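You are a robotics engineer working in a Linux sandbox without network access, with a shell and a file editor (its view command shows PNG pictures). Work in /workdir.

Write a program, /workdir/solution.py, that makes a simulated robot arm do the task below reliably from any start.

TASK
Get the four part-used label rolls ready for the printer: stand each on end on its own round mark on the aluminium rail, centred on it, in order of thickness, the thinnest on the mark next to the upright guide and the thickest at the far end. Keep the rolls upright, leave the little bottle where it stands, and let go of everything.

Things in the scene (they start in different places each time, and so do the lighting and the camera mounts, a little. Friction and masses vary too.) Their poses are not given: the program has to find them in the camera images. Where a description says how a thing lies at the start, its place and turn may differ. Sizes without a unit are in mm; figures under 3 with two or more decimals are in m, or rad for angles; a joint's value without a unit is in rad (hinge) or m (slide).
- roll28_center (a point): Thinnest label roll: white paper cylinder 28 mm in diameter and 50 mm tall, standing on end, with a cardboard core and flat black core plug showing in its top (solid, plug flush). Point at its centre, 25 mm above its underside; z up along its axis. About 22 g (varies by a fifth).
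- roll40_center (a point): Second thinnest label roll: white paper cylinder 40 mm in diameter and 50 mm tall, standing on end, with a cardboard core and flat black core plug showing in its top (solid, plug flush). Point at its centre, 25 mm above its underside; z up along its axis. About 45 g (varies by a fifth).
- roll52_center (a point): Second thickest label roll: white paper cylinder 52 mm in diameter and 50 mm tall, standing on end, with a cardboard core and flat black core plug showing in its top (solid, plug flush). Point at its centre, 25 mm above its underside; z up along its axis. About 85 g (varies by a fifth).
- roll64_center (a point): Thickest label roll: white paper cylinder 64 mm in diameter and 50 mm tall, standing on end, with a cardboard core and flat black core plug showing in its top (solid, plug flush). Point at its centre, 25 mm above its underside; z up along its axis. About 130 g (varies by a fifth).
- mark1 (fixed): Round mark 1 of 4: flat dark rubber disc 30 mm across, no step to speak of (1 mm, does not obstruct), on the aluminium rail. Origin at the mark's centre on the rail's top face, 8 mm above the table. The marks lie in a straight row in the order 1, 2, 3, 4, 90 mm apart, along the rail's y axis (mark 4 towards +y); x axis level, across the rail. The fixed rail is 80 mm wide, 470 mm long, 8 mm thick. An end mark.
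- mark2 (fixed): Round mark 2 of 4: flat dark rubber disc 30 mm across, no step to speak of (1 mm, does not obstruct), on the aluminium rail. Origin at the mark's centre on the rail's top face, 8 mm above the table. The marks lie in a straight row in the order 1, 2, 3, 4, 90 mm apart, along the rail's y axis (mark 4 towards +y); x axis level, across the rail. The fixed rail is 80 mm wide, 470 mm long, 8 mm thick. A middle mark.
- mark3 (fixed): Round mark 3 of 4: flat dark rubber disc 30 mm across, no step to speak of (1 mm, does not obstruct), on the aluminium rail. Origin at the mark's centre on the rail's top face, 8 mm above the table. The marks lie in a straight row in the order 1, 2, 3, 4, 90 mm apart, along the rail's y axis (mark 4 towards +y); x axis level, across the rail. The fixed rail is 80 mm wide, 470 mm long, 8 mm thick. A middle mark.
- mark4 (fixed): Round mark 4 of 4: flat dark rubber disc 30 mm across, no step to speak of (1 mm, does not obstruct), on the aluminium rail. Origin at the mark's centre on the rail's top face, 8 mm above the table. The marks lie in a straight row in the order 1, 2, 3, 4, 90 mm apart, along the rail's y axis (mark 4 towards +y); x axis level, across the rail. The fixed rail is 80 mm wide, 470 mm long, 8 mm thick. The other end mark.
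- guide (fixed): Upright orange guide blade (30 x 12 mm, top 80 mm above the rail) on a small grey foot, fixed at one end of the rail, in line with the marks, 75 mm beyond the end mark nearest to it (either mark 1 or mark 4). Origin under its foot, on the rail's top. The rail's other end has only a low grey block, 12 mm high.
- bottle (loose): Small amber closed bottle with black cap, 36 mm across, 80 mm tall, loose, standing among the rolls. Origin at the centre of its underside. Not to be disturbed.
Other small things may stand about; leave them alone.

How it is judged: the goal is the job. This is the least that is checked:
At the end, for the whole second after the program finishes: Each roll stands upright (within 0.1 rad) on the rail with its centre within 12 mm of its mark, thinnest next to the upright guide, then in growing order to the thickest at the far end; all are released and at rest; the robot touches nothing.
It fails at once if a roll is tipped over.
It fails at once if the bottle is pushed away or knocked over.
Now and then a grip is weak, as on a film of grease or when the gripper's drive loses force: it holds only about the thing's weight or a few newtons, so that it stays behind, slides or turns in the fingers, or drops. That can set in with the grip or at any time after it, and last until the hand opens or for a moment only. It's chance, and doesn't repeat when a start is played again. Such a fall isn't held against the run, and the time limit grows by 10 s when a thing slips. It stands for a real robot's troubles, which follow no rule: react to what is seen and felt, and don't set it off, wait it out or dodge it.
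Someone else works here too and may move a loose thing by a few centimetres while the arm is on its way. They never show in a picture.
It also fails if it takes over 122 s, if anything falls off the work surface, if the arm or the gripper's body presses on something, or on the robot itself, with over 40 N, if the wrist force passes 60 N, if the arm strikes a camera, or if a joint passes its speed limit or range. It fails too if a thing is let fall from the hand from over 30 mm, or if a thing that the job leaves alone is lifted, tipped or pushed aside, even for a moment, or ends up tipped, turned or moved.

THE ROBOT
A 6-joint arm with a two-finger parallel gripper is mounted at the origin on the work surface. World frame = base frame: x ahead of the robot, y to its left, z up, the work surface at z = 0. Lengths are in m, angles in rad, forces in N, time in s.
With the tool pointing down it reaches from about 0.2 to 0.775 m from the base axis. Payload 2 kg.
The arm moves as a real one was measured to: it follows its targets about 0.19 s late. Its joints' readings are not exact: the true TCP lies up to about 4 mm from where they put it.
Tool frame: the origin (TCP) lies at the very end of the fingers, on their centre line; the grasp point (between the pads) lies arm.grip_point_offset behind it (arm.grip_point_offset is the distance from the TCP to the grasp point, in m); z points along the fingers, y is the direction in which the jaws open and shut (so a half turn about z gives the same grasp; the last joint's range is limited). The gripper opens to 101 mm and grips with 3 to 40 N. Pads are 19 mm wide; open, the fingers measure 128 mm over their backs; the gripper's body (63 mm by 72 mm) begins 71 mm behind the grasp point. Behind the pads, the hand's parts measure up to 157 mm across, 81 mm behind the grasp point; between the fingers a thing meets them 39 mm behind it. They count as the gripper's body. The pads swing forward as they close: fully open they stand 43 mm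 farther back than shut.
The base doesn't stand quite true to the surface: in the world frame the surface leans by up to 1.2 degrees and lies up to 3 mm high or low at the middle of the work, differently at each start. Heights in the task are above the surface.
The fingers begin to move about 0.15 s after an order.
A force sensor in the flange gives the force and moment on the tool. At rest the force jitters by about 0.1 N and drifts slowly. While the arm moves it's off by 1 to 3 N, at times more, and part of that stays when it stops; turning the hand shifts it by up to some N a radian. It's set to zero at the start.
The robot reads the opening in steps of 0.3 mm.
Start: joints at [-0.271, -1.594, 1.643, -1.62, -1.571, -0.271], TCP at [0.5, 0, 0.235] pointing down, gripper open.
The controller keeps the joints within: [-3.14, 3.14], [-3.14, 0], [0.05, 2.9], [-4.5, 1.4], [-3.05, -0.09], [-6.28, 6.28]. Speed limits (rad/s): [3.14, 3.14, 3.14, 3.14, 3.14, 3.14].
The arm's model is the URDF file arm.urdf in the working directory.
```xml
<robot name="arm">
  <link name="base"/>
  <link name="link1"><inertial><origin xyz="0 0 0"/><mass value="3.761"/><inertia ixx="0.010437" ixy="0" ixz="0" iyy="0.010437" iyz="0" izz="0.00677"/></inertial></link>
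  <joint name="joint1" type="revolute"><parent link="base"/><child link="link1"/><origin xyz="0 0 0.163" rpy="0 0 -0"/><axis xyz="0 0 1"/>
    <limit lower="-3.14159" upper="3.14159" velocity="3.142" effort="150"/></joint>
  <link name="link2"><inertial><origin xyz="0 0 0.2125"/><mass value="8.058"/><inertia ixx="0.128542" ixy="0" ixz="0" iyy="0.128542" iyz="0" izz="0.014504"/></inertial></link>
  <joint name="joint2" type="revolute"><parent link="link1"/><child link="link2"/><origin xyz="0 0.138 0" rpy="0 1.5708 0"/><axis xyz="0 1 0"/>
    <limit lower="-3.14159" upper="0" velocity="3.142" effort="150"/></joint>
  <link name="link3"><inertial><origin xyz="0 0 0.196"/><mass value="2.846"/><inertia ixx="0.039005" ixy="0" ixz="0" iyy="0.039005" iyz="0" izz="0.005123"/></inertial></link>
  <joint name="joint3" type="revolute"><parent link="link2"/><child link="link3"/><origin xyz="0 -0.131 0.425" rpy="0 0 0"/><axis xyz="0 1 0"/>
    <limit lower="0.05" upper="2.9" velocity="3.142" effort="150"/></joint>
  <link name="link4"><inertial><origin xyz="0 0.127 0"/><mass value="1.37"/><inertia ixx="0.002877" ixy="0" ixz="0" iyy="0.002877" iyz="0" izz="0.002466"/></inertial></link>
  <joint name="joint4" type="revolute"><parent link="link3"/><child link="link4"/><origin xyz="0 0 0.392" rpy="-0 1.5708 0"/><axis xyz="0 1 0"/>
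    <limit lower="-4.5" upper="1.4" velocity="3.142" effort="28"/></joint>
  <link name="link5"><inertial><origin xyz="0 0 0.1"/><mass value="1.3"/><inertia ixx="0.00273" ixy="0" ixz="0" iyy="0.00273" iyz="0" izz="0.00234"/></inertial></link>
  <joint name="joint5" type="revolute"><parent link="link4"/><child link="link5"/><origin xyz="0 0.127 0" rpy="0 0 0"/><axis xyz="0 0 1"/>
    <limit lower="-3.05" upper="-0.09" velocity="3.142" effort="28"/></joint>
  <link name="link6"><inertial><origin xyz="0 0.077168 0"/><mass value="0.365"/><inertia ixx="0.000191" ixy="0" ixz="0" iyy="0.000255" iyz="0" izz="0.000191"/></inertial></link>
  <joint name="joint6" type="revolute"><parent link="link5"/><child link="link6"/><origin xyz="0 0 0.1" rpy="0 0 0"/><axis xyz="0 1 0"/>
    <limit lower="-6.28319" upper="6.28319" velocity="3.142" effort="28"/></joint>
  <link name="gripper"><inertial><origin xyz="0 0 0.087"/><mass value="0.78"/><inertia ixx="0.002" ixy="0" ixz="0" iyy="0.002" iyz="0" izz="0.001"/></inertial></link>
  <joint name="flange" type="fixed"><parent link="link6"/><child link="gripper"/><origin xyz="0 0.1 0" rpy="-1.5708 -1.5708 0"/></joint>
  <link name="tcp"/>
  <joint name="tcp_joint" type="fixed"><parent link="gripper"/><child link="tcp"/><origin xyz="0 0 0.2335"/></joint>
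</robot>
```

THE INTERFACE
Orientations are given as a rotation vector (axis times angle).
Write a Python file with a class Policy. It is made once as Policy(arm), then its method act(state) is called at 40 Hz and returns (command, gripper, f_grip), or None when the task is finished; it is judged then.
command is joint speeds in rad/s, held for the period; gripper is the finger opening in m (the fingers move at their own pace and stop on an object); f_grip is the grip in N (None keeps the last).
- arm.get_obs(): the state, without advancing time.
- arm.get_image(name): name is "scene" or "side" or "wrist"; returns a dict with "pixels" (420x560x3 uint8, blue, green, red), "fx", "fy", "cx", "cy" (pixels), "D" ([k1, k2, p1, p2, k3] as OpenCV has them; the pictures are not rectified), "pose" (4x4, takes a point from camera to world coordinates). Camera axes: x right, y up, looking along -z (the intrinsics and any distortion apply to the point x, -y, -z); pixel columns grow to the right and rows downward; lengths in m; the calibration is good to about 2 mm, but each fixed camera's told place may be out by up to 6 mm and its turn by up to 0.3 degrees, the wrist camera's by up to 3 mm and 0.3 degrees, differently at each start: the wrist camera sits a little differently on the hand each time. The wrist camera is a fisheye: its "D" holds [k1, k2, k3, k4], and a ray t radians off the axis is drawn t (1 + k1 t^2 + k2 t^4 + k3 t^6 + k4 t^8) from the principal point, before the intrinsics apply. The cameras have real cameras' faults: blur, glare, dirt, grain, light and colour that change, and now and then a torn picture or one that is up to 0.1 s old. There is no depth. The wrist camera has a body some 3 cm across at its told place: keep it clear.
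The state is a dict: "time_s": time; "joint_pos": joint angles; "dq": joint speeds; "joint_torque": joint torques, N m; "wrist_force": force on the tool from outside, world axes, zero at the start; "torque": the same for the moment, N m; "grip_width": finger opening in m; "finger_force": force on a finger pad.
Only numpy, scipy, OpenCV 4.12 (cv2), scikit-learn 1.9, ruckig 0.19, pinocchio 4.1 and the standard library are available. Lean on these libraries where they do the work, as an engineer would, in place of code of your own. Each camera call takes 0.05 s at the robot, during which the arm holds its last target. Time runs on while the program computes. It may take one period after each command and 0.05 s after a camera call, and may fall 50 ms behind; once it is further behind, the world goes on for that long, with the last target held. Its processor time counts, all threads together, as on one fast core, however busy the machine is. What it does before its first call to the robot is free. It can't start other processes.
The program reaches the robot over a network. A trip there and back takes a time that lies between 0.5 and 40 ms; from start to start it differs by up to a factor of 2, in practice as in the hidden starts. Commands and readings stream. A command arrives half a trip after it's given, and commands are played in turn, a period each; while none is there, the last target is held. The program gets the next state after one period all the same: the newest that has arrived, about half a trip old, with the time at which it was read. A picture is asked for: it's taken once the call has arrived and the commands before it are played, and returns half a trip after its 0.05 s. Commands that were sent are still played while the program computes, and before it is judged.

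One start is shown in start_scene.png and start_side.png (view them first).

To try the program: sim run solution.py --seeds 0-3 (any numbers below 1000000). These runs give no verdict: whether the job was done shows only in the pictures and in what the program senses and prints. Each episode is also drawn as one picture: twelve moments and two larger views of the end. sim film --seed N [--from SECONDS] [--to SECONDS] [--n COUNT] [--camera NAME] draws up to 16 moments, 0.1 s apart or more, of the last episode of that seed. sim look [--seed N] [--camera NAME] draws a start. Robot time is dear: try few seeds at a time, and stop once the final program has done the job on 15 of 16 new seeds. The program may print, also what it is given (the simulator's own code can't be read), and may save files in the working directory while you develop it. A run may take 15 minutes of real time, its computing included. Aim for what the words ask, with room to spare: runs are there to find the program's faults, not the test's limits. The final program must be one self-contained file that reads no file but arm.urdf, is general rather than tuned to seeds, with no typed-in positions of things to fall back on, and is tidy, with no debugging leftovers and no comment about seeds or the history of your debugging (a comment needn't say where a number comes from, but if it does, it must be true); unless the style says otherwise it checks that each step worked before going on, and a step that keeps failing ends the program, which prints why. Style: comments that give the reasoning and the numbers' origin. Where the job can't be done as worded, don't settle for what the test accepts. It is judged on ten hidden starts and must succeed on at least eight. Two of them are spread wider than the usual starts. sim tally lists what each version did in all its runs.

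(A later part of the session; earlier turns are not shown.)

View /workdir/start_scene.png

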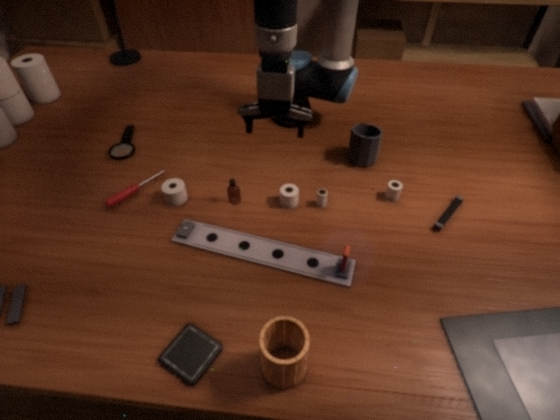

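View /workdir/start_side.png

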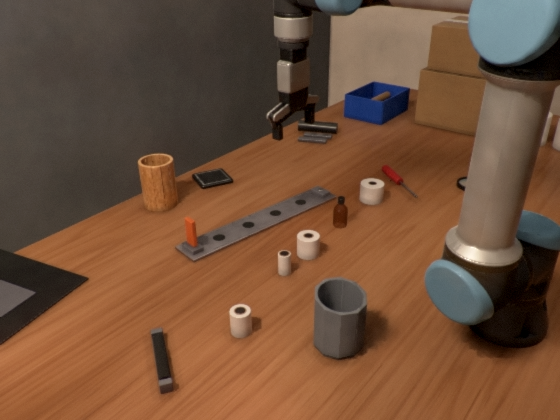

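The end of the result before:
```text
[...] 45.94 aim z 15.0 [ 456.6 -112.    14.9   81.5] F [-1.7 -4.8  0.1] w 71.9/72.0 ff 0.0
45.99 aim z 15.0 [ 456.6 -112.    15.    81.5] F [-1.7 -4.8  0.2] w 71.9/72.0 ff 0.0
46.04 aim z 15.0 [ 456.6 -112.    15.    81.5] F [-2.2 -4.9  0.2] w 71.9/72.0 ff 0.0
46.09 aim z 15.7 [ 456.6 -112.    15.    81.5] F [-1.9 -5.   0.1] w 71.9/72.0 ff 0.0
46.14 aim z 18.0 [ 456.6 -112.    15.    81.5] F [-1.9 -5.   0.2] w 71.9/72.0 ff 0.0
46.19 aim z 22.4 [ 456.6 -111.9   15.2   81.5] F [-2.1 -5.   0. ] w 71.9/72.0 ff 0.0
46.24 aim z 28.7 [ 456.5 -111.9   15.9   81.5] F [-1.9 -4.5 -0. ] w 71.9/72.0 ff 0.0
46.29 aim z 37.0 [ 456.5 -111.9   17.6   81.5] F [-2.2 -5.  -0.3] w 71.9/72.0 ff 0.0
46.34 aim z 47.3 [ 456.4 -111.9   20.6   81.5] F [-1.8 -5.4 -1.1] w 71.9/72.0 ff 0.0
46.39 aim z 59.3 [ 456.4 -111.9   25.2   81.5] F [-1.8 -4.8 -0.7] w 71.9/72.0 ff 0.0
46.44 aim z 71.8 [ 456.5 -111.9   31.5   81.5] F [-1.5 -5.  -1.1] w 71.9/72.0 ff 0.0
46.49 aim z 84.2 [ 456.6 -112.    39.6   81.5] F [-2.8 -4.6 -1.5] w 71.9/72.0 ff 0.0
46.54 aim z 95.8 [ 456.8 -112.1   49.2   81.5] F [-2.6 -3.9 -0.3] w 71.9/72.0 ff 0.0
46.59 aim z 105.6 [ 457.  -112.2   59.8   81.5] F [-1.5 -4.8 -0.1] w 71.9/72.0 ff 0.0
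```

```bash
cd /workdir; PYTHONPATH=dev python - <<'E'
from ed import *
rep("TRAVEL_HEIGHT = 0.125  # of the empty hand; well above bottle and guide\nCLUTTER_TOP = 0.125  # assumed for unknown things; the mugs are about 0.1 high",
"CLUTTER_TOP = 0.130  # assumed for unknown things, whose height is not measured\nTRAVEL_HEIGHT = 0.145  # of the empty hand")
between("    def lower(self","        # The target has run",'''    def lower(self, pose, speed, force, stop=lambda: False):
        """Move down until something pushes back by that force, or stop(); True if cut short."""
        base = self.state["wrist_force"][2]  # the sensor's zero drifts
        if (yield from self.follow([pose], speed, 0.8,
                                   lambda: self.state["wrist_force"][2] - base > force or stop())):
            return False
''')
rep('''        def lost():
            return robot.state["grip_width"] < d - SQUEEZE / 2

''','''        lost = partial(self._lost, roll)

''')
rep("from collections import namedtuple\n","from collections import namedtuple\nfrom functools import partial\n")
rep("    def _transfer(self",'''    def _lost(self, roll):
        """Have the jaws closed past the roll's width?"""
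        return self.robot.state["grip_width"] < DIAMETERS[roll] - SQUEEZE / 2

    def _transfer(self''')
rep("        robot = self.robot\n        pose = robot.aim\n","        robot, lost = self.robot, partial(self._lost, roll)\n        pose = robot.aim\n")
rep("robot.lower(pose, 0.1, 6.0)","robot.lower(pose, 0.08, 6.0, lost)")
rep("robot.lower(pose, 0.012, 3.0)","robot.lower(pose, 0.012, 3.0, lost)")
rep("no landing felt: the grip gives way, or it is down already","no landing felt: it slid up in a weak grip")
rep('''        aim, poses = self.aim, [pose]
        if aim[2]''','''        if self.aim[2]''')
rep("self.follow(poses, 0.5, 1.5)","self.follow([pose], 0.5, 1.5)")
rep("def build(self, views, sightings, least=2):","def build(self, views, sightings, last=False):")
rep('''        A roll counts as found with `least` sightings that agree on its size and place.
''','''        A roll needs two sightings that agree on its size and place, and the guide a clear
        lead over the other end.  After the `last` view there can be, less will do.
''')
rep("if len(seen) < least:","if len(seen) < (1 if last else 2):")
rep("if not self._orient_rail(views):","if self._orient_rail(views) < (0.1 if last else 0.25):")
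rep("False if the ends can't be told apart.","returns how much warmer that end is.")
rep("            if not colours:\n                return False","            if not colours:\n                return 0")
rep("ends.append(np.median(warmth(np.array(colours))))","ends.append(np.mean(warmth(np.array(colours))))")
rep("return abs(ends[1] - ends[0]) > 0.25","return abs(ends[1] - ends[0])")
rep("1 if pose == WIDER_SURVEY[-1] else 2","last=pose == WIDER_SURVEY[-1]")
save()
E
python dev/off.py data/r* | grep -E "pkl|bottle \[.*\] \[|guide" | cut -c1-170; cat solution.py
```

```bash
cd /workdir; sed -n '330,640p' solution.py
```

```text
data/r14330_13017.pkl None t 1.5 0.54
   bottle [42.7 67.4 64.7 54.3 38.9 53.9] [23.  22.2 12.4 27.2 23.3 19.7]
   guide [array([ 6.1,  9.2, 10.1]), array([0. , 2.4, 1.2, 0.3, 0.5])]
data/r14330_15794.pkl None t 1.42 0.54
   bottle [59.5  0.   0.  66.5 46.5 62.5] [22.9 13.9 29.  32.1 27.7 31.4]
   guide [array([8.1, 8.1, 4.3, 5.8, 7.5]), array([ 0.4, -0.3, -0.2, -0.3])]
data/r14330_43803.pkl None t 1.46 0.52
   bottle [45.7  0.   0.  66.  44.2 64.8] [14.6 23.2  0.  17.7 25.  40.1]
   guide [array([1.4, 1.7, 7.4, 9. ]), array([1.4, 1.4, 3.2, 1.3])]
data/r14330_65231.pkl None t 1.44 0.52
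   bottle [47.2  0.   0.  57.3 52.3 59. ] [26.3 13.9 28.9 35.4 22.  17.6]
   guide [array([8.5, 6.9, 6.5, 8.7, 7.6]), array([2.3, 0.7, 0.6, 0.5])]
data/r14419_19481.pkl None t 1.5 0.55
   bottle [60.8 44.1 63.4  0.   0.  49. ] [23.6  0.  15.9 49.1 52.1 32. ]
   guide [array([8.8, 8.6, 8.5, 7. , 6.5]), array([0.2, 0. , 0.1, 0.9])]
data/r14419_22036.pkl None t 1.48 0.52
   bottle [64.3 58.5 61.6  0.   0.  48.3] [ 9.5 15.3  9.2 16.9 14.9 29. ]
   guide [array([4.7, 3.9, 5.6, 4.5, 2.9]), array([-1.2, -0.1, -1.3, -1. ])]
data/r14419_54105.pkl None t 1.39 0.59
   bottle [53.6 55.3 56.7  0.   0.  51.6] [25.7 26.1 18.9 23.3 21.9 25.4]
   guide [array([6.7, 6.9, 7.3, 3.9, 8.4]), array([0.4, 0.3, 0.1, 0.3])]
data/r14419_63895.pkl None t 1.47 0.57
   bottle [50.9 64.3 55.9 63.3 39.5 56.3] [24.6 25.4 12.6 27.5 27.8 32.8]
   guide [array([10.6, 10.7,  9.4, 11.3, 10.1]), array([0.9, 2.6, 0.1, 0.6, 0.7])]
data/r14482_14038.pkl None t 1.41 0.55
   bottle [61.3 52.4 59.6  0.   0.  45.6] [36.9 20.  25.1 30.8 18.  30.5]
   guide [array([8.2, 2.3, 6.9, 6.3]), array([0. , 0.2, 0.2, 0.1])]
data/r14491_45684.pkl None t 1.44 0.56
   bottle [58.8  0.  48.4 73.2 58.7 67.2] [43.4 12.4 32.1 26.7 26.1 26.8]
   guide [array([10.1,  4.2,  7.3, 10. ]), array([0.3, 0. , 0.2])]
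data/r14493_64041.pkl None t 1.41 0.54
   bottle [53.5  0.  67.3 67.4 73.6 64.2] [16.2 25.6 35.3 58.1 22.6 19.8]
   guide [array([8.6, 9.1, 3.9, 9.6, 7.9]), array([0.6, 1.4, 0.3, 0.3])]
data/r14502_22353.pkl None t 1.49 0.55
   bottle [64.4  0.   0.  47.2 64.3 46.9] [29.8 14.9 36.2 40.9 27.9 31.9]
   guide [array([6.2, 6.2, 4.2, 6.7]), array([3.1, 0.4, 0.2, 0.5])]
"""Stand four label rolls on the rail's marks, the thinnest next to the guide.

All seeing is done with the wrist camera: the fixed cameras are far off and dim.  A survey
from several sides finds the rolls, the rail, the bottle and whatever else stands about, and
also the lean of the table and the camera's true seat on the hand.  Then one loop does the
job: take a roll that is not on its mark, put it there, look at the result.  A roll that
slipped, or that somebody moved, is simply again a roll that is not on its mark.

Lengths are in m.  Positions are in the table frame: the world frame, tipped and shifted
so that the work surface is its plane z = 0.  A hand pose is (x, y, z, yaw) of the TCP,
fingers pointing down; at yaw 0 the jaws move along y and the camera is on the +x side.
"""
from collections import namedtuple
from functools import partial

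import cv2
import numpy as np
import pinocchio as pin
from ruckig import InputParameter, Ruckig, Trajectory
from scipy import ndimage
from scipy.optimize import least_squares
from scipy.sparse import coo_matrix, csgraph

cv2.setNumThreads(1)  # the time of all threads is charged, so more of them gain nothing

# ---- From the task's description
DT = 1 / 40
TIME_LIMIT = 122.0
DIAMETERS = (0.028, 0.040, 0.052, 0.064)  # a roll is known by its index in here
ROLL_HEIGHT = 0.050
RAIL_TOP, RAIL_HALF_LENGTH, RAIL_HALF_WIDTH = 0.008, 0.235, 0.040
MARK_TOP, MARK_RADIUS = 0.009, 0.015
MARKS_ALONG = 0.090 * (np.arange(4) - 1.5)  # from the middle of the rail
GUIDE_ALONG = MARKS_ALONG[-1] + 0.075
GUIDE_RADIUS, GUIDE_TOP = 0.017, 0.088  # the circle round a 30 x 12 mm blade
BOTTLE_RADIUS, BOTTLE_TOP = 0.018, 0.080
FULL_OPEN = 0.101
PAD_HALF_WIDTH = 0.0095
FINGER_THICKNESS = 0.0135  # (128 - 101) / 2
KNUCKLE_OUT = 0.028  # (157 - 101) / 2: how far the links stand out beyond a pad's face
PAD_LENGTH = 0.030  # twice the distance from the TCP to the grasp point

# ---- Measured in wrist pictures
CORE_RADIUS = 0.0107  # the middle of the cardboard ring, which goes from 9.5 to 12 mm
CAP_RADIUS = 0.009
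SHOULDER_HEIGHT = 0.050  # the bottle has its full width up to about here
LINK_HALF_WIDTH = 0.018

# ---- Choices
GRIP = 20.0  # N; over ten times the heaviest roll's weight
JAW_GAP = 0.010  # each side of a roll on the way down: twice the camera's worst error
SQUEEZE = 0.008  # the jaws aim only this far inside a roll, so they stay put if it goes
TIP_HEIGHT = 0.015  # above a roll's underside: the pads' middle is then just above its
#                     centre of mass, so that it hangs upright even in a weak grip
CLUTTER_TOP = 0.130  # assumed for unknown things, whose height is not measured
TRAVEL_HEIGHT = 0.145  # of the empty hand
# A roll that slips sinks 35 mm before it leaves the pads.  It is carried that much and a
# little more above what it crosses, so it never drags, but no higher, so it falls gently.
CARRY_CLEARANCE = 0.040
# The thinnest roll would topple if it landed with over about 0.35 m/s sideways.
CARRY_SPEED = 0.18
ROOM = 0.025  # a gap to a neighbour beyond which more is no better
MIN_GAP = 0.004  # the hand does not enter a gap tighter than this
CENTRED = 0.004  # a roll farther off its mark is set again ...
CENTRED_IF_LATE = 0.009  # ... or this far, when time is short
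CYCLE_TIME = 18.0  # s; one pick and place, with a margin
NUDGE = 0.08  # the farthest a thing is expected to move between two looks
BOTTLE_SURE = 0.4
TRIES = 5  # for each roll

# Hand poses for the survey: round the part of the table that the arm reaches, looking
# inward.  The widely different yaws are what shows the camera's offset on the hand.
SURVEY = ((0.44, -0.24, 0.27, -1.2), (0.61, -0.13, 0.27, -0.3), (0.61, 0.13, 0.27, 0.3),
          (0.44, 0.24, 0.27, 1.2), (0.41, 0.0, 0.27, 0.0))
# Further poses, used only while something is missing.
WIDER_SURVEY = ((0.40, -0.30, 0.27, -0.3), (0.58, -0.33, 0.25, -0.8), (0.68, 0.0, 0.25, 0.0),
                (0.58, 0.33, 0.25, 0.8), (0.40, 0.30, 0.27, 0.3))

FLIP = np.diag([1.0, -1.0, -1.0])  # half a turn about x: our camera axes to OpenCV's
# A roll or mark in one picture: its kind, the view, the ray to it in camera axes, its score.
Sighting = namedtuple("Sighting", "kind view ray score")
MARK = -1  # the kind of a mark; that of a roll is its index


class Failure(Exception):
    """The job cannot go on; the message says why."""


def rigid(rotvec, translation):
    return pin.SE3(pin.exp3(np.array(rotvec, float)), np.array(translation, float)).homogeneous


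def heading(angle):
    return np.array([np.cos(angle), np.sin(angle)])


AROUND = heading(np.linspace(0, 2 * np.pi, 48, endpoint=False)).T


def turned(offset, angle):
    return pin.exp3(np.array([0.0, 0.0, angle]))[:2, :2] @ offset


def swing_back(width):
    """How far the fingertips stand behind the TCP at an opening.

    They ride on parallel links; 55 mm links give the stated 43 mm at full opening and
    match the pictures at the openings between.
    """
    link, shut = 0.055, 0.057  # shut: sine of the links' angle with the jaws shut
    return link * (np.sqrt(1 - shut**2) - np.sqrt(1 - (shut + width / (2 * link))**2))


# ------------------------------------------------------------------------------ pictures

class Grid:
    """A rectangle of the table in square cells; columns go along x, rows along y."""

    def __init__(self, low, high, step):
        self.low, self.step = np.array(low, float), step
        self.size = tuple(int(n) + 1 for n in np.round((np.array(high) - self.low) / step))

    @classmethod
    def around(cls, xy, reach, step):
        return cls(np.array(xy) - reach, np.array(xy) + reach, step)

    def at(self, row, column):
        return self.low + self.step * np.stack([column, row], axis=-1)

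    def sample(self, picture, points):
        """Read a picture laid out on this grid at a 2-D array of points."""
        cells = ((points - self.low) / self.step).astype(np.float32)
        return cv2.remap(picture, cells, None, cv2.INTER_LINEAR)

    def points(self):
        return self.at(*np.indices(self.size[::-1]))


def workspace(step):
    return Grid((0.16, -0.56), (0.84, 0.56), step)


class Frames:
    """The arm's kinematics, with the corrections that the survey finds for them."""

    # How far each correction is expected to go: the camera's turn and shift on the hand, the
    # table's lean and height (about half their stated limits), and the joints' zero errors.
    # The last joint's may be larger, because it does not move the TCP.
    SPREAD = np.r_[[0.003] * 3, [0.0015] * 3, 0.012, 0.012, 0.002, [0.004] * 5, 0.015]

    def __init__(self):
        self.model = pin.buildModelFromUrdf("arm.urdf")
        self.data = self.model.createData()
        self.tcp = self.model.getFrameId("tcp")
        self.correct(0 * self.SPREAD)

    def correct(self, p):
        self.seat = rigid(p[0:3], p[3:6])  # the true camera in the told camera's frame
        # The table leans about the middle of the work, half a metre ahead of the base.
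        self.table = rigid([p[6], p[7], 0], [0.5, 0, p[8]]) @ rigid([0, 0, 0], [-0.5, 0, 0])
        self.from_world = np.linalg.inv(self.table)
        self.joint_zero = p[9:15].copy()

    def told_tool(self, q):
        """The tool in the world frame, taking the joint readings q at their word."""
        pin.framesForwardKinematics(self.model, self.data, np.asarray(q, float))
        return self.data.oMf[self.tcp].homogeneous

    def tool(self, q):
        """The tool in the table frame."""
        return self.from_world @ self.told_tool(q + self.joint_zero)

    def joints(self, pose, q):
        """The joint readings near q that put the hand at a pose."""
        goal = self.table @ rigid([0, 0, pose[3]], pose[:3])
        q = q + self.joint_zero
        for _ in range(10):
            tool = self.told_tool(q)
            error = np.r_[goal[:3, 3] - tool[:3, 3], pin.log3(goal[:3, :3] @ FLIP @ tool[:3, :3].T)]
            if np.abs(error).max() < 1e-5 and q[2] > 0.2:  # the elbow must stay bent
                return q - self.joint_zero
            jacobian = pin.computeFrameJacobian(self.model, self.data, q, self.tcp,
                                                pin.LOCAL_WORLD_ALIGNED)
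            q = q + np.linalg.solve(jacobian, error)
        raise Failure(f"the arm cannot reach {np.round(pose, 3)}")


class View:
    """One wrist picture, and the geometry to lay it out on level planes."""

    def __init__(self, image, q, width, frames):
        self.pixels = image["pixels"]
        self.K = np.array([[image["fx"], 0, image["cx"]], [0, image["fy"], image["cy"]],
                           [0, 0, 1.0]])
        self.D = np.array(image["D"], float)
        self.q, self.frames = np.array(q, float), frames
        self.mount = np.linalg.inv(frames.told_tool(q)) @ image["pose"]
        self.open_sight = self._past_hand(width)
        # Most of any picture is table, so the median colour is the wood's.
        self.wood = np.median(self.pixels[::8, ::8][self.open_sight[::8, ::8] > 0], axis=0)

    @property
    def pose(self):
        return self.frames.tool(self.q) @ self.mount @ self.frames.seat

    def _project(self, points, pose):
        local = (np.atleast_2d(points) - pose[:3, 3]) @ pose[:3, :3] @ FLIP
        return cv2.fisheye.projectPoints(local[None], np.zeros(3), np.zeros(3),
                                         self.K, self.D)[0][0]

    def _past_hand(self, width):
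        """Mask of the pixels that the hand's pads, links and body do not cover."""
        def face(half, y0, y1, back):
            return [(x, y, -back) for x in (-half, half) for y in (y0, y1)]

        pad, tip = width / 2, swing_back(width)
        root = tip + PAD_LENGTH
        parts = [face(LINK_HALF_WIDTH, -0.03, 0.03, 0.095) + face(0.032, -0.036, 0.036, 0.15)]
        for side in (-1, 1):
            inner, outer = side * pad, side * (pad + FINGER_THICKNESS)
            joint = face(PAD_HALF_WIDTH, inner, outer, root)
            parts.append(joint + face(PAD_HALF_WIDTH, inner, outer, tip))
            knuckle = side * (pad + KNUCKLE_OUT + 0.005)
            parts.append(joint + face(LINK_HALF_WIDTH, outer, knuckle, root + 0.025)
                         + face(LINK_HALF_WIDTH, side * 0.008, side * 0.036, 0.11))
        mask = np.ones(self.pixels.shape[:2], np.uint8)
        camera = self.mount @ self.frames.seat
        for part in parts:
            corners = self._project(np.array(part), camera).astype(np.int32)
            cv2.fillConvexPoly(mask, cv2.convexHull(corners), 0)
        return mask

    def colour_at(self, point):
        """The colour where a point of the table frame is drawn; None if it is hidden."""
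        u, v = np.round(self._project(point, self.pose)[0]).astype(int)
        rows, columns = self.open_sight.shape
        if 0 <= u < columns and 0 <= v < rows and self.open_sight[v, u]:
            return self.pixels[v, u].astype(float)
        return None

    def plan(self, grid, z):
        """The picture laid out on the plane at height z, and where that is in sight.

        Level circles at that height come out round and true to size.
        """
        pose = self.pose
        f = (pose[2, 3] - z) / grid.step
        u, v = (pose[:2, 3] - grid.low) / grid.step
        maps = cv2.fisheye.initUndistortRectifyMap(
            self.K, self.D, FLIP @ pose[:3, :3] @ FLIP,
            np.array([[f, 0, u], [0, -f, v], [0, 0, 1]]), grid.size, cv2.CV_32FC1)
        picture = cv2.remap(self.pixels, *maps, cv2.INTER_LINEAR, borderMode=cv2.BORDER_REPLICATE)
        return picture.astype(np.float32), cv2.remap(self.open_sight, *maps, cv2.INTER_NEAREST) > 0

    def footprint(self, step=None):
        """A grid over as much of the workspace as this view can show.  Unless a step is
        given, a cell is about as large as a pixel is on the rolls' tops."""
        pose = self.pose
        height = pose[2, 3]
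        step = step or (height - ROLL_HEIGHT) / self.K[0, 0]
        whole = workspace(step)
        middle = pose[:2, 3] - 0.25 * height * pose[:2, 2] / np.linalg.norm(pose[:2, 2])
        high = whole.at(whole.size[1] - 1, whole.size[0] - 1)
        return Grid(np.maximum(middle - height, whole.low), np.minimum(middle + height, high), step)

    def ray_to(self, xy, z):
        pose = self.pose
        return pose[:3, :3].T @ (np.r_[xy, z] - pose[:3, 3])

    def hit(self, ray, z):
        """Where a ray meets the plane at height z."""
        pose = self.pose
        d = pose[:3, :3] @ ray
        return pose[:2, 3] + d[:2] * (z - pose[2, 3]) / d[2]


def log_level(channel):
    """In logarithms an edge is as strong in shadow as in full light."""
    return np.log(channel + 10)


def warmth(picture):
    """Red over blue, in logarithms: about 0 for grey things, about 1 for the wood."""
< truncated lines 320-817 >
... bearing from the base.
        bearing = np.arctan2(tool[1, 3], tool[0, 3])
        yaw = np.arctan2(tool[1, 0], tool[0, 0])
        return np.r_[tool[:3, 3], bearing + (yaw - bearing + np.pi) % (2 * np.pi) - np.pi]

    @property
    def aim(self):
        """The hand pose commanded last."""
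        return self._pose(self.target)

    @property
    def pose(self):
        """The hand pose as read."""
        return self._pose(self.state["joint_pos"])

    def _step(self, q):
        speeds = (q - self.target) / DT
        speeds /= max(1, np.abs(speeds).max() / 2.5)  # the limit is 3.14 rad/s
        self.target = self.target + speeds * DT
        return speeds, self.opening, GRIP

    def wait(self, seconds):
        for _ in range(round(seconds / DT)):
            yield self._step(self.target)

    def settle(self, stop=None):
        """Wait until the arm, which follows late, is within 0.4 mm of its target."""
        for _ in range(60):
            if stop and stop():
                return False
            if np.linalg.norm((self.aim - self.pose) * (1, 1, 1, 0.2)) < 0.0004:
                break
            yield self._step(self.target)
        return True

    def follow(self, poses, speed, acceleration, stop=None):
        """Go through the poses and settle; False if stop() ended the move before that."""
        poses = np.vstack([self.aim, poses])
        # A radian of yaw counts as the distance covered in 0.6 s: at most 1.7 rad/s.
        lengths = np.linalg.norm(np.diff(poses, axis=0) * (1, 1, 1, 0.6 * speed), axis=1)
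        arc = np.r_[0, np.cumsum(lengths + 1e-7)]
        request, timing = InputParameter(1), Trajectory(1)
        request.target_position, request.max_velocity = [arc[-1]], [speed]
        request.max_acceleration, request.max_jerk = [acceleration], [12 * acceleration]
        Ruckig(1).calculate(request, timing)
        for t in np.arange(DT, timing.duration + DT, DT):
            if stop and stop():
                return False
            s = timing.at_time(min(t, timing.duration))[0][0]
            pose = [np.interp(s, arc, column) for column in poses.T]
            yield self._step(self.frames.joints(pose, self.target))
        return (yield from self.settle(stop))

    def travel(self, pose):
        """Move the empty hand: up clear of everything first, if it is low."""
        if self.aim[2] < TRAVEL_HEIGHT - 0.005:
            yield from self.move_to_height(TRAVEL_HEIGHT, 0.25)
        yield from self.follow([pose], 0.5, 1.5)

    def move_to_height(self, z, speed, stop=None):
        pose = self.aim
        pose[2] = z
        return (yield from self.follow([pose], speed, 0.8, stop))

    def lower(self, pose, speed, force, stop=lambda: False):
        """Move down until something pushes back by that force, or stop(); True if cut short."""
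        base = self.state["wrist_force"][2]  # the sensor's zero drifts
        if (yield from self.follow([pose], speed, 0.8,
                                   lambda: self.state["wrist_force"][2] - base > force or stop())):
            return False
        # The target has run ahead of the arm; take it back to where the arm is.
        touch = np.array(self.state["joint_pos"], float)
        for _ in range(2):
            yield self._step(touch)
        return True

    def jaws(self, opening):
        """Order an opening and wait until the fingers have stopped."""
        self.opening = opening
        yield from self.wait(0.2)  # they start 0.15 s late
        widths = []
        while len(widths) < 80 and (len(widths) < 5 or np.ptp(widths[-5:]) > 0.0004):
            widths.append(self.state["grip_width"])
            yield self._step(self.target)

    def look(self):
        yield from self.wait(0.1)  # a picture can be 0.1 s old
        return View(self.arm.get_image("wrist"), self.state["joint_pos"],
                    self.state["grip_width"], self.frames)


# ----------------------------------------------------------------------------------- job

class Policy:
    def __init__(self, arm):
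        self.scene = Scene()
        self.robot = Robot(arm, self.scene.frames)
        self.script = self._run()

    def act(self, state):
        self.robot.sense(state)
        return next(self.script, None)

    def _say(self, text, roll=None):
        name = "" if roll is None else f"{DIAMETERS[roll] * 1000:.0f} mm roll: "
        print(f"[{self.robot.state['time_s']:5.1f} s] {name}{text}")

    def _run(self):
        try:
            yield from self._survey()
            yield from self._arrange()
            offsets = ", ".join(f"{self.scene.off_mark(roll) * 1000:.1f}" for roll in range(4))
            self._say(f"done; the rolls are seen {offsets} mm off their marks")
        except Failure as why:
            self._say(f"stopped: {why}")
        yield from self.robot.wait(0.2)

    def _survey(self):
        views, sightings = [], []
        for number, pose in enumerate((None,) + SURVEY + WIDER_SURVEY):
            if pose:
                yield from self.robot.travel(pose)
            view = yield from self.robot.look()
            views.append(view)
            sightings += find_rolls(view) + find_marks(view)
            if number >= len(SURVEY):
                missing = self.scene.build(views, sightings, last=pose == WIDER_SURVEY[-1])
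                if not missing:
                    return
        raise Failure(f"could not find {missing}")

    def _arrange(self):
        tries = [0] * 4
        while True:
            if not self._misplaced():
                yield from self._inspect()
                if not self._misplaced():
                    return
            roll = max(self._misplaced(), key=self._ease)
            tries[roll] += 1
            if tries[roll] > TRIES:
                raise Failure(f"the {DIAMETERS[roll] * 1000:.0f} mm roll is not on its mark "
                              f"after {TRIES} tries")
            if (yield from self._reach(roll, tries[roll])):
                yield from self._transfer(roll)
                yield from self._locate(roll)
                self._say(f"stands {self.scene.off_mark(roll) * 1000:.1f} mm off its mark", roll)

    def _misplaced(self):
        """The rolls still to be set.  Fine centring must not cost the time the others need."""
        must = [roll for roll in range(4) if self.scene.off_mark(roll) > CENTRED_IF_LATE]
        if must or self.robot.state["time_s"] > TIME_LIMIT - CYCLE_TIME - 6:
            return must
        return [roll for roll in range(4) if self.scene.off_mark(roll) > CENTRED]

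    def _mark_gap(self, roll):
        """The gap between a roll on its mark and its nearest neighbour there."""
        obstacles = self.scene.obstacles(roll)
        distances = np.linalg.norm(obstacles[:, :2] - self.scene.mark(roll), axis=1)
        return (distances - obstacles[:, 2]).min() - DIAMETERS[roll] / 2

    def _ease(self, roll):
        """Rolls with room at both ends go first, and of those the one nearest the rail,
        which clears the way for the ones behind it."""
        scene, xy = self.scene, self.scene.rolls[roll]
        gap = min(scene.best_yaw(roll, xy, 0)[1], scene.best_yaw(roll, scene.mark(roll), 0)[1],
                  self._mark_gap(roll))
        return min(gap, 0.015), -scene.off_rail(xy)

    def _see(self, roll):
        """Look, twice if need be; True if the roll is seen standing."""
        for _ in range(2):
            view = yield from self.robot.look()
            if roll in self.scene.update(view, sought=roll):
                return True
        return False

    def _locate(self, roll):
        """Get a fresh sight of a standing roll: from here, from around it, then from afar."""
        robot = self.robot
        yield from robot.move_to_height(max(robot.aim[2], TRAVEL_HEIGHT), 0.25)
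        if (yield from self._see(roll)):
            return
        xy = self.scene.rolls[roll]
        bearing = np.arctan2(xy[1], xy[0])
        nearby = [(*(xy - 0.03 * heading(bearing + turn)), 0.18, bearing + turn) for turn in (0, 1, -1)]
        for pose in nearby + list(SURVEY):
            yield from robot.travel(pose)
            if (yield from self._see(roll)):
                return
        raise Failure(f"the {DIAMETERS[roll] * 1000:.0f} mm roll is nowhere seen standing on end")

    def _inspect(self):
        """Look at the whole row again: a roll may have been moved since it was set."""
        scene = self.scene
        across = min((scene.rail[2] + k * np.pi / 2 for k in (-3, -1, 1, 3)), key=abs)
        yield from self.robot.travel((*(scene.rail[:2] - 0.03 * heading(across)), 0.15, across))
        seen = scene.update((yield from self.robot.look()))
        for roll in set(range(4)) - seen:
            yield from self._locate(roll)

    def _reach(self, roll, attempt):
        """Bring the open jaws down round a roll; False, with the hand raised, if that failed.

        It goes in three stages with a look before each and after the last, because the
        roll or a neighbour may be moved at any time.
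        """
        robot, scene = self.robot, self.scene
        d = DIAMETERS[roll]
        opening = robot.opening = d + 2 * JAW_GAP
        liked = scene.best_yaw(roll, scene.mark(roll), robot.aim[3])[0]
        # Later attempts come from other sides, where the glare falls differently.
        liked += (0, 0, 0.8, -0.8, 1.6)[(attempt - 1) % 5]
        for _ in range(4):
            xy = scene.rolls[roll]
            yaw, gap = scene.best_yaw(roll, xy, liked)
            yield from robot.travel((*xy, TRAVEL_HEIGHT, yaw))
            yield from self._locate(roll)
            if self._in_line(roll, 0.008, min(gap, ROOM) - 0.005):
                break
            liked = yaw
        else:
            self._say("could not line the hand up", roll)
            return False
        if min(gap, self._mark_gap(roll)) < MIN_GAP:
            self._say("no room for the hand, or its mark is not free", roll)
            return False

        floor = scene.floor(scene.rolls[roll])
        # First with the open fingertips just above the roll, then down beside it.
        for z, speed in ((floor + ROLL_HEIGHT + 0.012 - swing_back(opening), 0.15),
                         (floor + TIP_HEIGHT - swing_back(d), 0.05)):
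            touched = yield from robot.lower((*scene.rolls[roll], z, yaw), speed, 6.0)
            if touched or not (yield from self._see(roll)) or not self._in_line(roll, 0.004, 0.002):
                self._say("touched something" if touched else "it or a neighbour has moved", roll)
                yield from self._locate(roll)
                return False
        return True

    def _in_line(self, roll, tolerance, gap):
        """Is the hand over the roll, with that gap to the neighbours all the way down?"""
        scene, pose = self.scene, self.robot.aim
        xy = scene.rolls[roll]
        return (np.linalg.norm(xy - pose[:2]) < tolerance
                and scene.hand_gap(scene.obstacles(roll), xy, pose[3], self.robot.opening,
                                   scene.floor(xy) + TIP_HEIGHT) >= gap)

    def _core_in_hand(self, top):
        """Look for the held roll's core with its top assumed at that height above the TCP.

        Returns the view, and the core's offset from the TCP in hand axes, or None.
        """
        view = yield from self.robot.look()
        pose = self.robot.pose
        xy = core_near(view, pose[:2], pose[2] + top)
        return view, None if xy is None else turned(xy - pose[:2], -pose[3])

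    def _lost(self, roll):
        """Have the jaws closed past the roll's width?"""
        return self.robot.state["grip_width"] < DIAMETERS[roll] - SQUEEZE / 2

    def _transfer(self, roll):
        """Grip the roll between the jaws and set it on its mark, or else leave it standing
        where it slipped.  Ends with the hand open."""
        robot, scene = self.robot, self.scene
        d = DIAMETERS[roll]

        lost = partial(self._lost, roll)

        def sunk(now):
            """How far the roll has sunk in the pads.  The camera looks at it about 30 degrees
            off the vertical, so each mm shows as half a mm of shift toward the camera."""
            return ROLL_HEIGHT - TIP_HEIGHT if now is None else 2 * np.linalg.norm(now - offset)

        yield from robot.jaws(d - SQUEEZE)
        floor = scene.floor(scene.rolls[roll])
        below = floor - robot.aim[2]  # the roll's underside relative to the TCP
        _, offset = yield from self._core_in_hand(below + ROLL_HEIGHT)
        if offset is None or abs(robot.state["grip_width"] - d) > SQUEEZE / 2:
            self._say(f"not gripped properly (jaws at {robot.state['grip_width'] * 1000:.1f} mm)", roll)
            yield from robot.jaws(d + 2 * JAW_GAP)
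            return

        start = robot.aim[[0, 1, 3]]
        yaw = scene.best_yaw(roll, scene.mark(roll), start[2])[0]
        goal = np.r_[scene.mark(roll) - turned(offset, yaw), yaw]
        path, height = scene.carry_path(roll, start, goal)

        # Check the grip just off the floor, where a roll that stays behind comes to no harm.
        yield from robot.move_to_height(floor + 0.012 - below, 0.1)
        _, now = yield from self._core_in_hand(below + ROLL_HEIGHT)
        if sunk(now) > 0.004:
            self._say("slips at the lift; gripping it again", roll)
            yield from self._set_down(roll, floor - below, 0.012)
            return

        poses = np.c_[path[:, :2], np.full(len(path), height - below), path[:, 2]]
        arrived = ((yield from robot.move_to_height(height - below, 0.15, lost))
                   and (yield from robot.follow(poses, CARRY_SPEED, 0.6, lost)))
        scene.rolls[roll] = robot.pose[:2] + turned(offset, robot.pose[3])
        if arrived:
            view, now = yield from self._core_in_hand(below + ROLL_HEIGHT)
            scene.update(view, held=roll)
        if not arrived or lost():
            self._say("slipped out of the hand", roll)
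            yield from robot.settle()
            return
        if sunk(now) > 0.004:
            self._say(f"has sunk about {sunk(now) * 1000:.0f} mm in the hand", roll)
        yield from self._set_down(roll, MARK_TOP - below, sunk(now))

    def _set_down(self, roll, z, sunk):
        """Lower the roll until it is felt to land, due at TCP height z, and open the jaws."""
        robot, lost = self.robot, partial(self._lost, roll)
        pose = robot.aim
        # Heights are good to about 4 mm.  The last part is slow, as the arm stops 0.2 s late.
        pose[2] = min(pose[2], z + sunk + 0.006)
        if not (yield from robot.lower(pose, 0.08, 6.0, lost)):
            pose[2] = z - 0.006  # the fingertips are then still 9 mm above the floor
            if not (yield from robot.lower(pose, 0.012, 3.0, lost)):
                self._say("no landing felt: it slid up in a weak grip", roll)
        yield from robot.jaws(DIAMETERS[roll] + 2 * JAW_GAP)
```

```text


def centre_circles(view, xy, z, radius):
    """Move xy to where all spokes look alike about that radius; None if they do not.

    The spokes are compared with one another, so it does not matter how many edges there
    are, nor which side of them is the brighter.
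    """
    grid = Grid.around(xy, radius + 0.008, 0.0005)
    picture = cv2.GaussianBlur(view.plan(grid, z)[0], (0, 0), 0.8)
    step = 0.0004
    band = AROUND[:, None] * np.arange(radius - 0.0035, radius + 0.0025, step)[:, None]

    def patterns(centres):
        """[centre, spoke, radius, colour], each spoke without its mean and scaled to 1."""
        values = grid.sample(picture, (centres[:, None, None] + band).reshape(-1, *band.shape[1:]))
        values = values.reshape(len(centres), *band.shape[:2], 3)
        values -= values.mean(axis=2, keepdims=True)
        return values / (np.sqrt(np.einsum("csrk,csrk->cs", values, values))[..., None, None] + 1e-3)

    trials = Grid.around(xy, 0.0021, 0.0007).points().reshape(-1, 2)
    xy = trials[np.linalg.norm(patterns(trials).mean(axis=1), axis=(1, 2)).argmax()]
    for _ in range(3):
        pattern = patterns(xy[None])[0]
        typical = np.median(pattern, axis=0)
        likeness = np.sum(pattern * typical, axis=(1, 2))
        if np.percentile(likeness, 25) < 0.4:
            return None
        # A spoke's pattern is shifted outward by (error of the centre) . (its direction).
        slope = np.gradient(typical, step, axis=0)
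        shifts = np.sum((typical - pattern) * slope, axis=(1, 2)) / np.sum(slope**2)
        weights = likeness.clip(0.05)**2
        xy = xy + np.linalg.lstsq(AROUND * weights[:, None], shifts * weights, rcond=None)[0].clip(-step, step)
    return xy if np.percentile(likeness, 25) > 0.55 else None


def find_circles(view, grid, z, radius):
    """Level circles of about that radius at height z: (centre, score), the clearest first."""
    picture, in_sight = view.plan(grid, z)
    edges = edge_field(log_level(picture[..., 0]), in_sight)
    score = ring_score(edges, radius / grid.step, 0.0012 / grid.step, power=2)
    fits = (centre_circles(view, xy, z, radius) for xy in peaks(score, grid, 0.15))
    return [(xy, grid.sample(score, xy[None, None]).item()) for xy in fits if xy is not None]


def core_near(view, xy, z):
    """The core of a roll that is known to be within 2 cm of xy; None if it is not seen."""
    found = find_circles(view, Grid.around(xy, 0.035, 0.0006), z, CORE_RADIUS)
    return next((at for at, score in found if score > 0.2 and np.linalg.norm(at - xy) < 0.02), None)


def find_rolls(view):
    """The tops of standing rolls.  The kind is None where the rim is too faint to tell it,
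    as it often is against the aluminium."""
    z = ROLL_HEIGHT + RAIL_TOP / 2  # near enough for rolls on the table and on the rail
    found = []
    for xy, score in find_circles(view, view.footprint(), z, CORE_RADIUS):
        radii, colours = spokes(view, xy, z, 0.040)

        def band(low, high):
            return colours[:, (radii >= low) & (radii <= high)].mean(axis=1)

        # White paper must lie all round the core.  The plug can shine as brightly as the
        # paper, so the cardboard will do as the dark part.
        paper = band(0.0122, 0.0135)
        core = np.minimum.reduce([band(r, r + 0.001) for r in (0.007, 0.009, 0.010, 0.0105)])
        if (np.percentile(log_level(paper[:, 0]) - log_level(core[:, 0]), 20) < 0.05
                or np.median(warmth(paper)) > 0.8 * warmth(view.wood)):
            continue
        # A core is flat inside and has a sharp edge; a round shadow fades evenly.
        level = log_level(colours[:, ::2, 0])  # one column every half mm
        edge = np.abs(level[:, 16:26] - level[:, 13:23]).max(axis=1)  # over 1.5 mm, at 6.5 to 13
        if np.percentile(edge, 20) < 1.5 * (np.median(np.abs(level[:, 13] - level[:, 4])) + 0.02):
            continue
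        # The rim is judged on the far half: on the near one the roll's side lies beyond it.
        far = AROUND @ (xy - view.pose[:2, 3]) > 0
        rims = []
        for d in DIAMETERS:
            # The bands stay on their sides of the rim with the height a few per cent wrong.
            inside = np.minimum(band(0.43 * d, 0.47 * d), paper)
            outside = band(0.54 * d, 0.54 * d + 0.002)
            rims.append(np.median((log_level(inside) - log_level(outside))[far, 0]))
        second, best = np.sort(rims)[-2:]
        kind = int(np.argmax(rims)) if best > max(0.15, 1.5 * second) and score > 0.25 else None
        found.append(Sighting(kind, view, view.ray_to(xy, z), score))
    return found


def find_marks(view):
    """Dark discs of a mark's size on something much greyer than the wood."""
    found = []
    for xy, score in find_circles(view, view.footprint(), MARK_TOP, MARK_RADIUS):
        radii, colours = spokes(view, xy, MARK_TOP, MARK_RADIUS + 0.004)
        inside, around = colours[:, np.searchsorted(radii, MARK_RADIUS - 0.002)], colours[:, -1]
        if (np.percentile(log_level(around[:, 0]) - log_level(inside[:, 0]), 20) > 0.1
                and np.percentile(warmth(around), 70) < 0.6 * warmth(view.wood)):
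            found.append(Sighting(MARK, view, view.ray_to(xy, MARK_TOP), score))
    return found


def bottle_score(view, grid):
    """For each cell, how well the picture shows the bottle standing there.

    The glass is dark against the wood from foot to shoulder, and the cap is grey against
    both, even when it shines.  Only a thing of that height lines all three circles up.
    """
    scores = []
    for z in (0.002, SHOULDER_HEIGHT):
        picture, in_sight = view.plan(grid, z)
        scores.append(ring_score(edge_field(log_level(picture[..., 1]), in_sight), BOTTLE_RADIUS / grid.step))
    picture, in_sight = view.plan(grid, BOTTLE_TOP)
    scores.append(ring_score(edge_field(warmth(picture), in_sight), CAP_RADIUS / grid.step))
    # The dilation forgives a cell of misalignment; the geometric mean demands all three.
    return np.cbrt(np.prod([cv2.dilate(s, np.ones((3, 3))).clip(0) for s in scores], axis=0))


def bottle_outline(view, xy):
    """The share of the glass's outline at xy along which the picture is darker inside."""
    camera = view.pose[:3, 3]
    # Laid out on the table, the shoulder's circle is enlarged and pushed away from the camera.
    scale = camera[2] / (camera[2] - SHOULDER_HEIGHT)
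    away = (xy - camera[:2]) * (scale - 1)
    shoulder = AROUND @ away + BOTTLE_RADIUS * (scale - 1) > 0
    outline = xy + np.where(shoulder[:, None], away + scale * BOTTLE_RADIUS * AROUND,
                            BOTTLE_RADIUS * AROUND)
    grid = Grid.around(xy + away / 2, np.abs(away).max() / 2 + 0.035, 0.001)
    picture = cv2.GaussianBlur(view.plan(grid, 0)[0], (0, 0), 1.0)
    inside, outside = grid.sample(picture, np.stack([outline + k * AROUND for k in (-0.005, 0.004)]))
    return np.mean(log_level(outside[:, 1]) - log_level(inside[:, 1]) > 0.1)


def find_bottles(view, grid):
    """Places where this picture may show the bottle, as (score, xy)."""
    score = bottle_score(view, grid)
    top = (score >= cv2.dilate(score, np.ones((7, 7)))) & (score > 0.3)
    labels, count = ndimage.label(top)  # a peak can be flat-topped
    places = [grid.at(*cell) for cell in ndimage.center_of_mass(top, labels, range(1, count + 1))]
    return [(s * bottle_outline(view, xy), xy)
            for s, xy in zip(ndimage.maximum(score, labels, range(1, count + 1)), places)]


# --------------------------------------------------------------------------------- scene

class Scene:
    """What is known about the things on the table."""

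    def __init__(self):
        self.frames = Frames()
        self.rail = None  # x, y of its middle, and the heading from the guide to the far end
        self.rolls = {}  # index -> x, y
        self.bottle = None
        self.clutter = np.zeros((0, 4))  # the outlines of unknown things, as obstacles

    def along_rail(self, distance):
        return self.rail[:2] + np.multiply.outer(distance, heading(self.rail[2]))

    def mark(self, roll):
        return self.along_rail(MARKS_ALONG[roll])

    def off_mark(self, roll):
        return np.linalg.norm(self.rolls[roll] - self.mark(roll))

    def off_rail(self, xy):
        """How far points lie outside the rail's outline; negative inside."""
        local = np.stack([(xy - self.rail[:2]) @ heading(self.rail[2] + a) for a in (0, np.pi / 2)], -1)
        return (np.abs(local) - (RAIL_HALF_LENGTH, RAIL_HALF_WIDTH)).max(axis=-1)

    def floor(self, xy):
        return MARK_TOP if self.off_rail(xy) < 0 else 0.0

    def standing_place(self, sighting):
        xy = sighting.view.hit(sighting.ray, ROLL_HEIGHT + RAIL_TOP / 2)
        return sighting.view.hit(sighting.ray, self.floor(xy) + ROLL_HEIGHT)

    # ---- the survey

    def build(self, views, sightings, last=False):
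        """Work everything out from the survey so far; returns what is missing, if anything.

        A roll needs two sightings that agree on its size and place, and the guide a clear
        lead over the other end.  After the `last` view there can be, less will do.
        """
        self.frames.correct(0 * Frames.SPREAD)
        marks = self._find_rail([s for s in sightings if s.kind == MARK])
        if marks is None:
            return "the rail's four marks"
        rolls = [self._agreeing([s for s in sightings if s.kind == roll]) for roll in range(4)]
        for d, seen in zip(DIAMETERS, rolls):
            if len(seen) < (1 if last else 2):
                return f"the {d * 1000:.0f} mm roll"
        self._adjust(marks, rolls)
        # The latest sighting counts, in case the roll was moved during the survey.
        self.rolls = {roll: self.standing_place(seen[-1]) for roll, seen in enumerate(rolls)}
        if self._orient_rail(views) < (0.1 if last else 0.25):
            return "the guide"
        if not self._find_bottle(views):
            return "the bottle"
        self._map_clutter(views)
        return None

    def _find_rail(self, sightings):
        """The row of four that explains most mark sightings, as [(sighting, mark number)]."""
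        points = np.array([s.view.hit(s.ray, MARK_TOP) for s in sightings])
        best = None
        for a in points:
            for b in points:
                if abs(np.linalg.norm(b - a) - 0.270) > 0.015:  # the two end marks
                    continue
                gaps = np.linalg.norm(points[:, None] - np.linspace(a, b, 4), axis=2)
                near, number = gaps.min(axis=1) < 0.015, gaps.argmin(axis=1)
                if len(set(number[near])) == 4 and (best is None or near.sum() > len(best)):
                    best = [(s, n) for s, n, ok in zip(sightings, number, near) if ok]
                    self.rail = np.r_[(a + b) / 2, np.arctan2(*(b - a)[::-1])]
        return best

    def _agreeing(self, sightings):
        """Those sightings of one roll that lie together, give or take a nudge."""
        if not sightings:
            return []
        points = np.array([self.standing_place(s) for s in sightings])
        gaps = np.linalg.norm(points[:, None] - points, axis=2)
        middle = np.minimum(gaps, 0.06).sum(axis=1).argmin()
        return [s for s, gap in zip(sightings, gaps[middle]) if gap < 0.06]

    def _adjust(self, marks, rolls):
        """Bundle adjustment of the corrections, the rail and the rolls."""
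        noise = 0.0004  # of one sighting, on the table: a third of a pixel
        places = np.array([np.median([self.standing_place(s) for s in seen], axis=0) for seen in rolls])
        tops = [self.floor(xy) + ROLL_HEIGHT for xy in places]

        def residuals(p, tolerance):
            self.rail = p[:3].copy()
            self.frames.correct(p[11:])
            errors = [s.view.hit(s.ray, MARK_TOP) - self.mark(n) for s, n in marks]
            for seen, xy, z in zip(rolls, p[3:11].reshape(4, 2), tops):
                errors += [s.view.hit(s.ray, z) - xy for s in seen]
            errors = np.array(errors)
            # Sightings that miss by much more than the tolerance lose their pull.
            errors /= np.hypot(1, np.linalg.norm(errors, axis=1, keepdims=True) / tolerance)
            return np.r_[errors.ravel() / noise, p[11:] / Frames.SPREAD]

        p = np.r_[self.rail, places.ravel(), 0 * Frames.SPREAD]
        for tolerance in (0.008, 0.002):
            p = least_squares(residuals, p, args=(tolerance,), ftol=1e-3, max_nfev=10).x
        self.rail = p[:3]
        self.frames.correct(p[11:])

    def _orient_rail(self, views):
        """Turn the rail's heading away from the guide; returns how much warmer that end is.

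        A point 22 mm above the rail is inside the orange blade at one end; at the other,
        the grey block is seen behind it.
        """
        ends = []
        for along in (-GUIDE_ALONG, GUIDE_ALONG):
            point = np.r_[self.along_rail(along), RAIL_TOP + 0.022]
            colours = [c for c in (view.colour_at(point) for view in views) if c is not None]
            if not colours:
                return 0
            ends.append(np.mean(warmth(np.array(colours))))
        if ends[1] > ends[0]:
            self.rail[2] += np.pi
        return abs(ends[1] - ends[0])

    def _bottles(self, view, grid):
        """Candidates for the bottle, less those where the rail or a roll is."""
        return [(score, xy) for score, xy in find_bottles(view, grid)
                if self.off_rail(xy) > 0.01 and all(
                    np.linalg.norm(xy - at) > DIAMETERS[roll] / 2 + BOTTLE_RADIUS
                    for roll, at in self.rolls.items())]

    def _find_bottle(self, views):
        """Take the place that the views support most."""
        found = [f for view in views for f in self._bottles(view, view.footprint(0.002))]
        support = [sum(s**2 for s, other in found if np.linalg.norm(other - xy) < 0.008)
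                   for _, xy in found]
        if not found or max(support) < BOTTLE_SURE**2:
            return False
        self.bottle = found[np.argmax(support)][1]
        return True

    def _map_clutter(self, views):
        """Mark the places above which no view sees through to the wood."""
        grid = workspace(0.005)
        points = grid.points()
        covered = np.zeros(points.shape[:2], bool)
        for z in (0.02, 0.08):
            seen, free = np.zeros_like(covered), np.zeros_like(covered)
            for view in views:
                picture, in_sight = view.plan(grid, z)
                seen |= in_sight
                free |= in_sight & like_wood(picture, view.wood)
            covered |= seen & ~free
        covered &= self.off_rail(points) > 0.025
        for x, y, radius, _ in self.obstacles(None):  # with the table they hide
            covered &= np.linalg.norm(points - (x, y), axis=2) > radius + 0.035
        covered = ndimage.binary_opening(covered, np.ones((3, 3)))
        outline = points[covered & ~ndimage.binary_erosion(covered)]
        self.clutter = np.c_[outline, np.tile((grid.step, CLUTTER_TOP), (len(outline), 1))]

    # ---- later looks

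    def update(self, view, held=None, sought=None):
        """Take in a new picture; returns the rolls seen standing in it.

        The `sought` roll may turn up anywhere, the others only near where they were.
        """
        def distance(roll, xy):
            return np.linalg.norm(xy - self.rolls[roll])

        unseen, others = set(range(4)) - {held}, []
```

```bash
cd /workdir; cat > dev/bt.py <<'E'
import sys,pickle,cv2,numpy as np,glob
sys.path.insert(0,'.')
import solution as S
from multiprocessing import Pool
def one(f):
    im,log=pickle.load(open(f,'rb'))
    sc=S.Scene(); V=[S.View(i,i['q'],i['w'],sc.frames) for i in im]
    sc.build(V[:6],sum([S.find_rolls(v)+S.find_marks(v) for v in V[:6]],[])); b=sc.bottle.copy(); out=[]; tr=[]; jumps=0
    for n,(i,v) in enumerate(zip(im,V)):
        if n>=6:
            sc.update(v); jumps+=np.linalg.norm(sc.bottle-b)>.008; sc.bottle=b.copy()
        F=sc._bottles(v,v.footprint(.002) if n<6 else S.Grid.around(b,.1,.002))
        if all(v.colour_at(np.r_[b+.018*a,z]) is not None for a in S.AROUND[::12] for z in (0,.07)): tr.append(max([s for s,xy in F if np.linalg.norm(xy-b)<.008],default=0))
        for s,xy in F:
            if s>.36 and np.linalg.norm(xy-b)>.008:
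                I=v.plan(S.Grid.around(xy,.08,.001),.03)[0].astype('uint8')[:160,:160].copy(); cv2.putText(I,'%.2f %d d%.0f'%(s,n,np.linalg.norm(xy-b)*1e3),(2,14),0,.5,(255,255,0)); out.append(I)
    return out,tr,jumps
with Pool(4) as p: res=p.map(one,sorted(glob.glob('data/r*')))
print(np.percentile(sum([r[1] for r in res],[]),[0,3,10,25,50,90]),[int(r[2]) for r in res])
out=sum([r[0] for r in res],[])[:48]
while len(out)%12 or not out: out.append(np.zeros((160,160,3),'uint8'))
cv2.imwrite('m.png',np.vstack([np.hstack(out[k:k+12]) for k in range(0,len(out),12)]))
E
python dev/bt.py
```

View /workdir/m.png

```text
[0.33948175 0.38706625 0.44161038 0.49254912 0.56353088 0.66147566] [0, 0, 0, 0, 0, 0, 0, 0, 0, 0, 0, 0]
```

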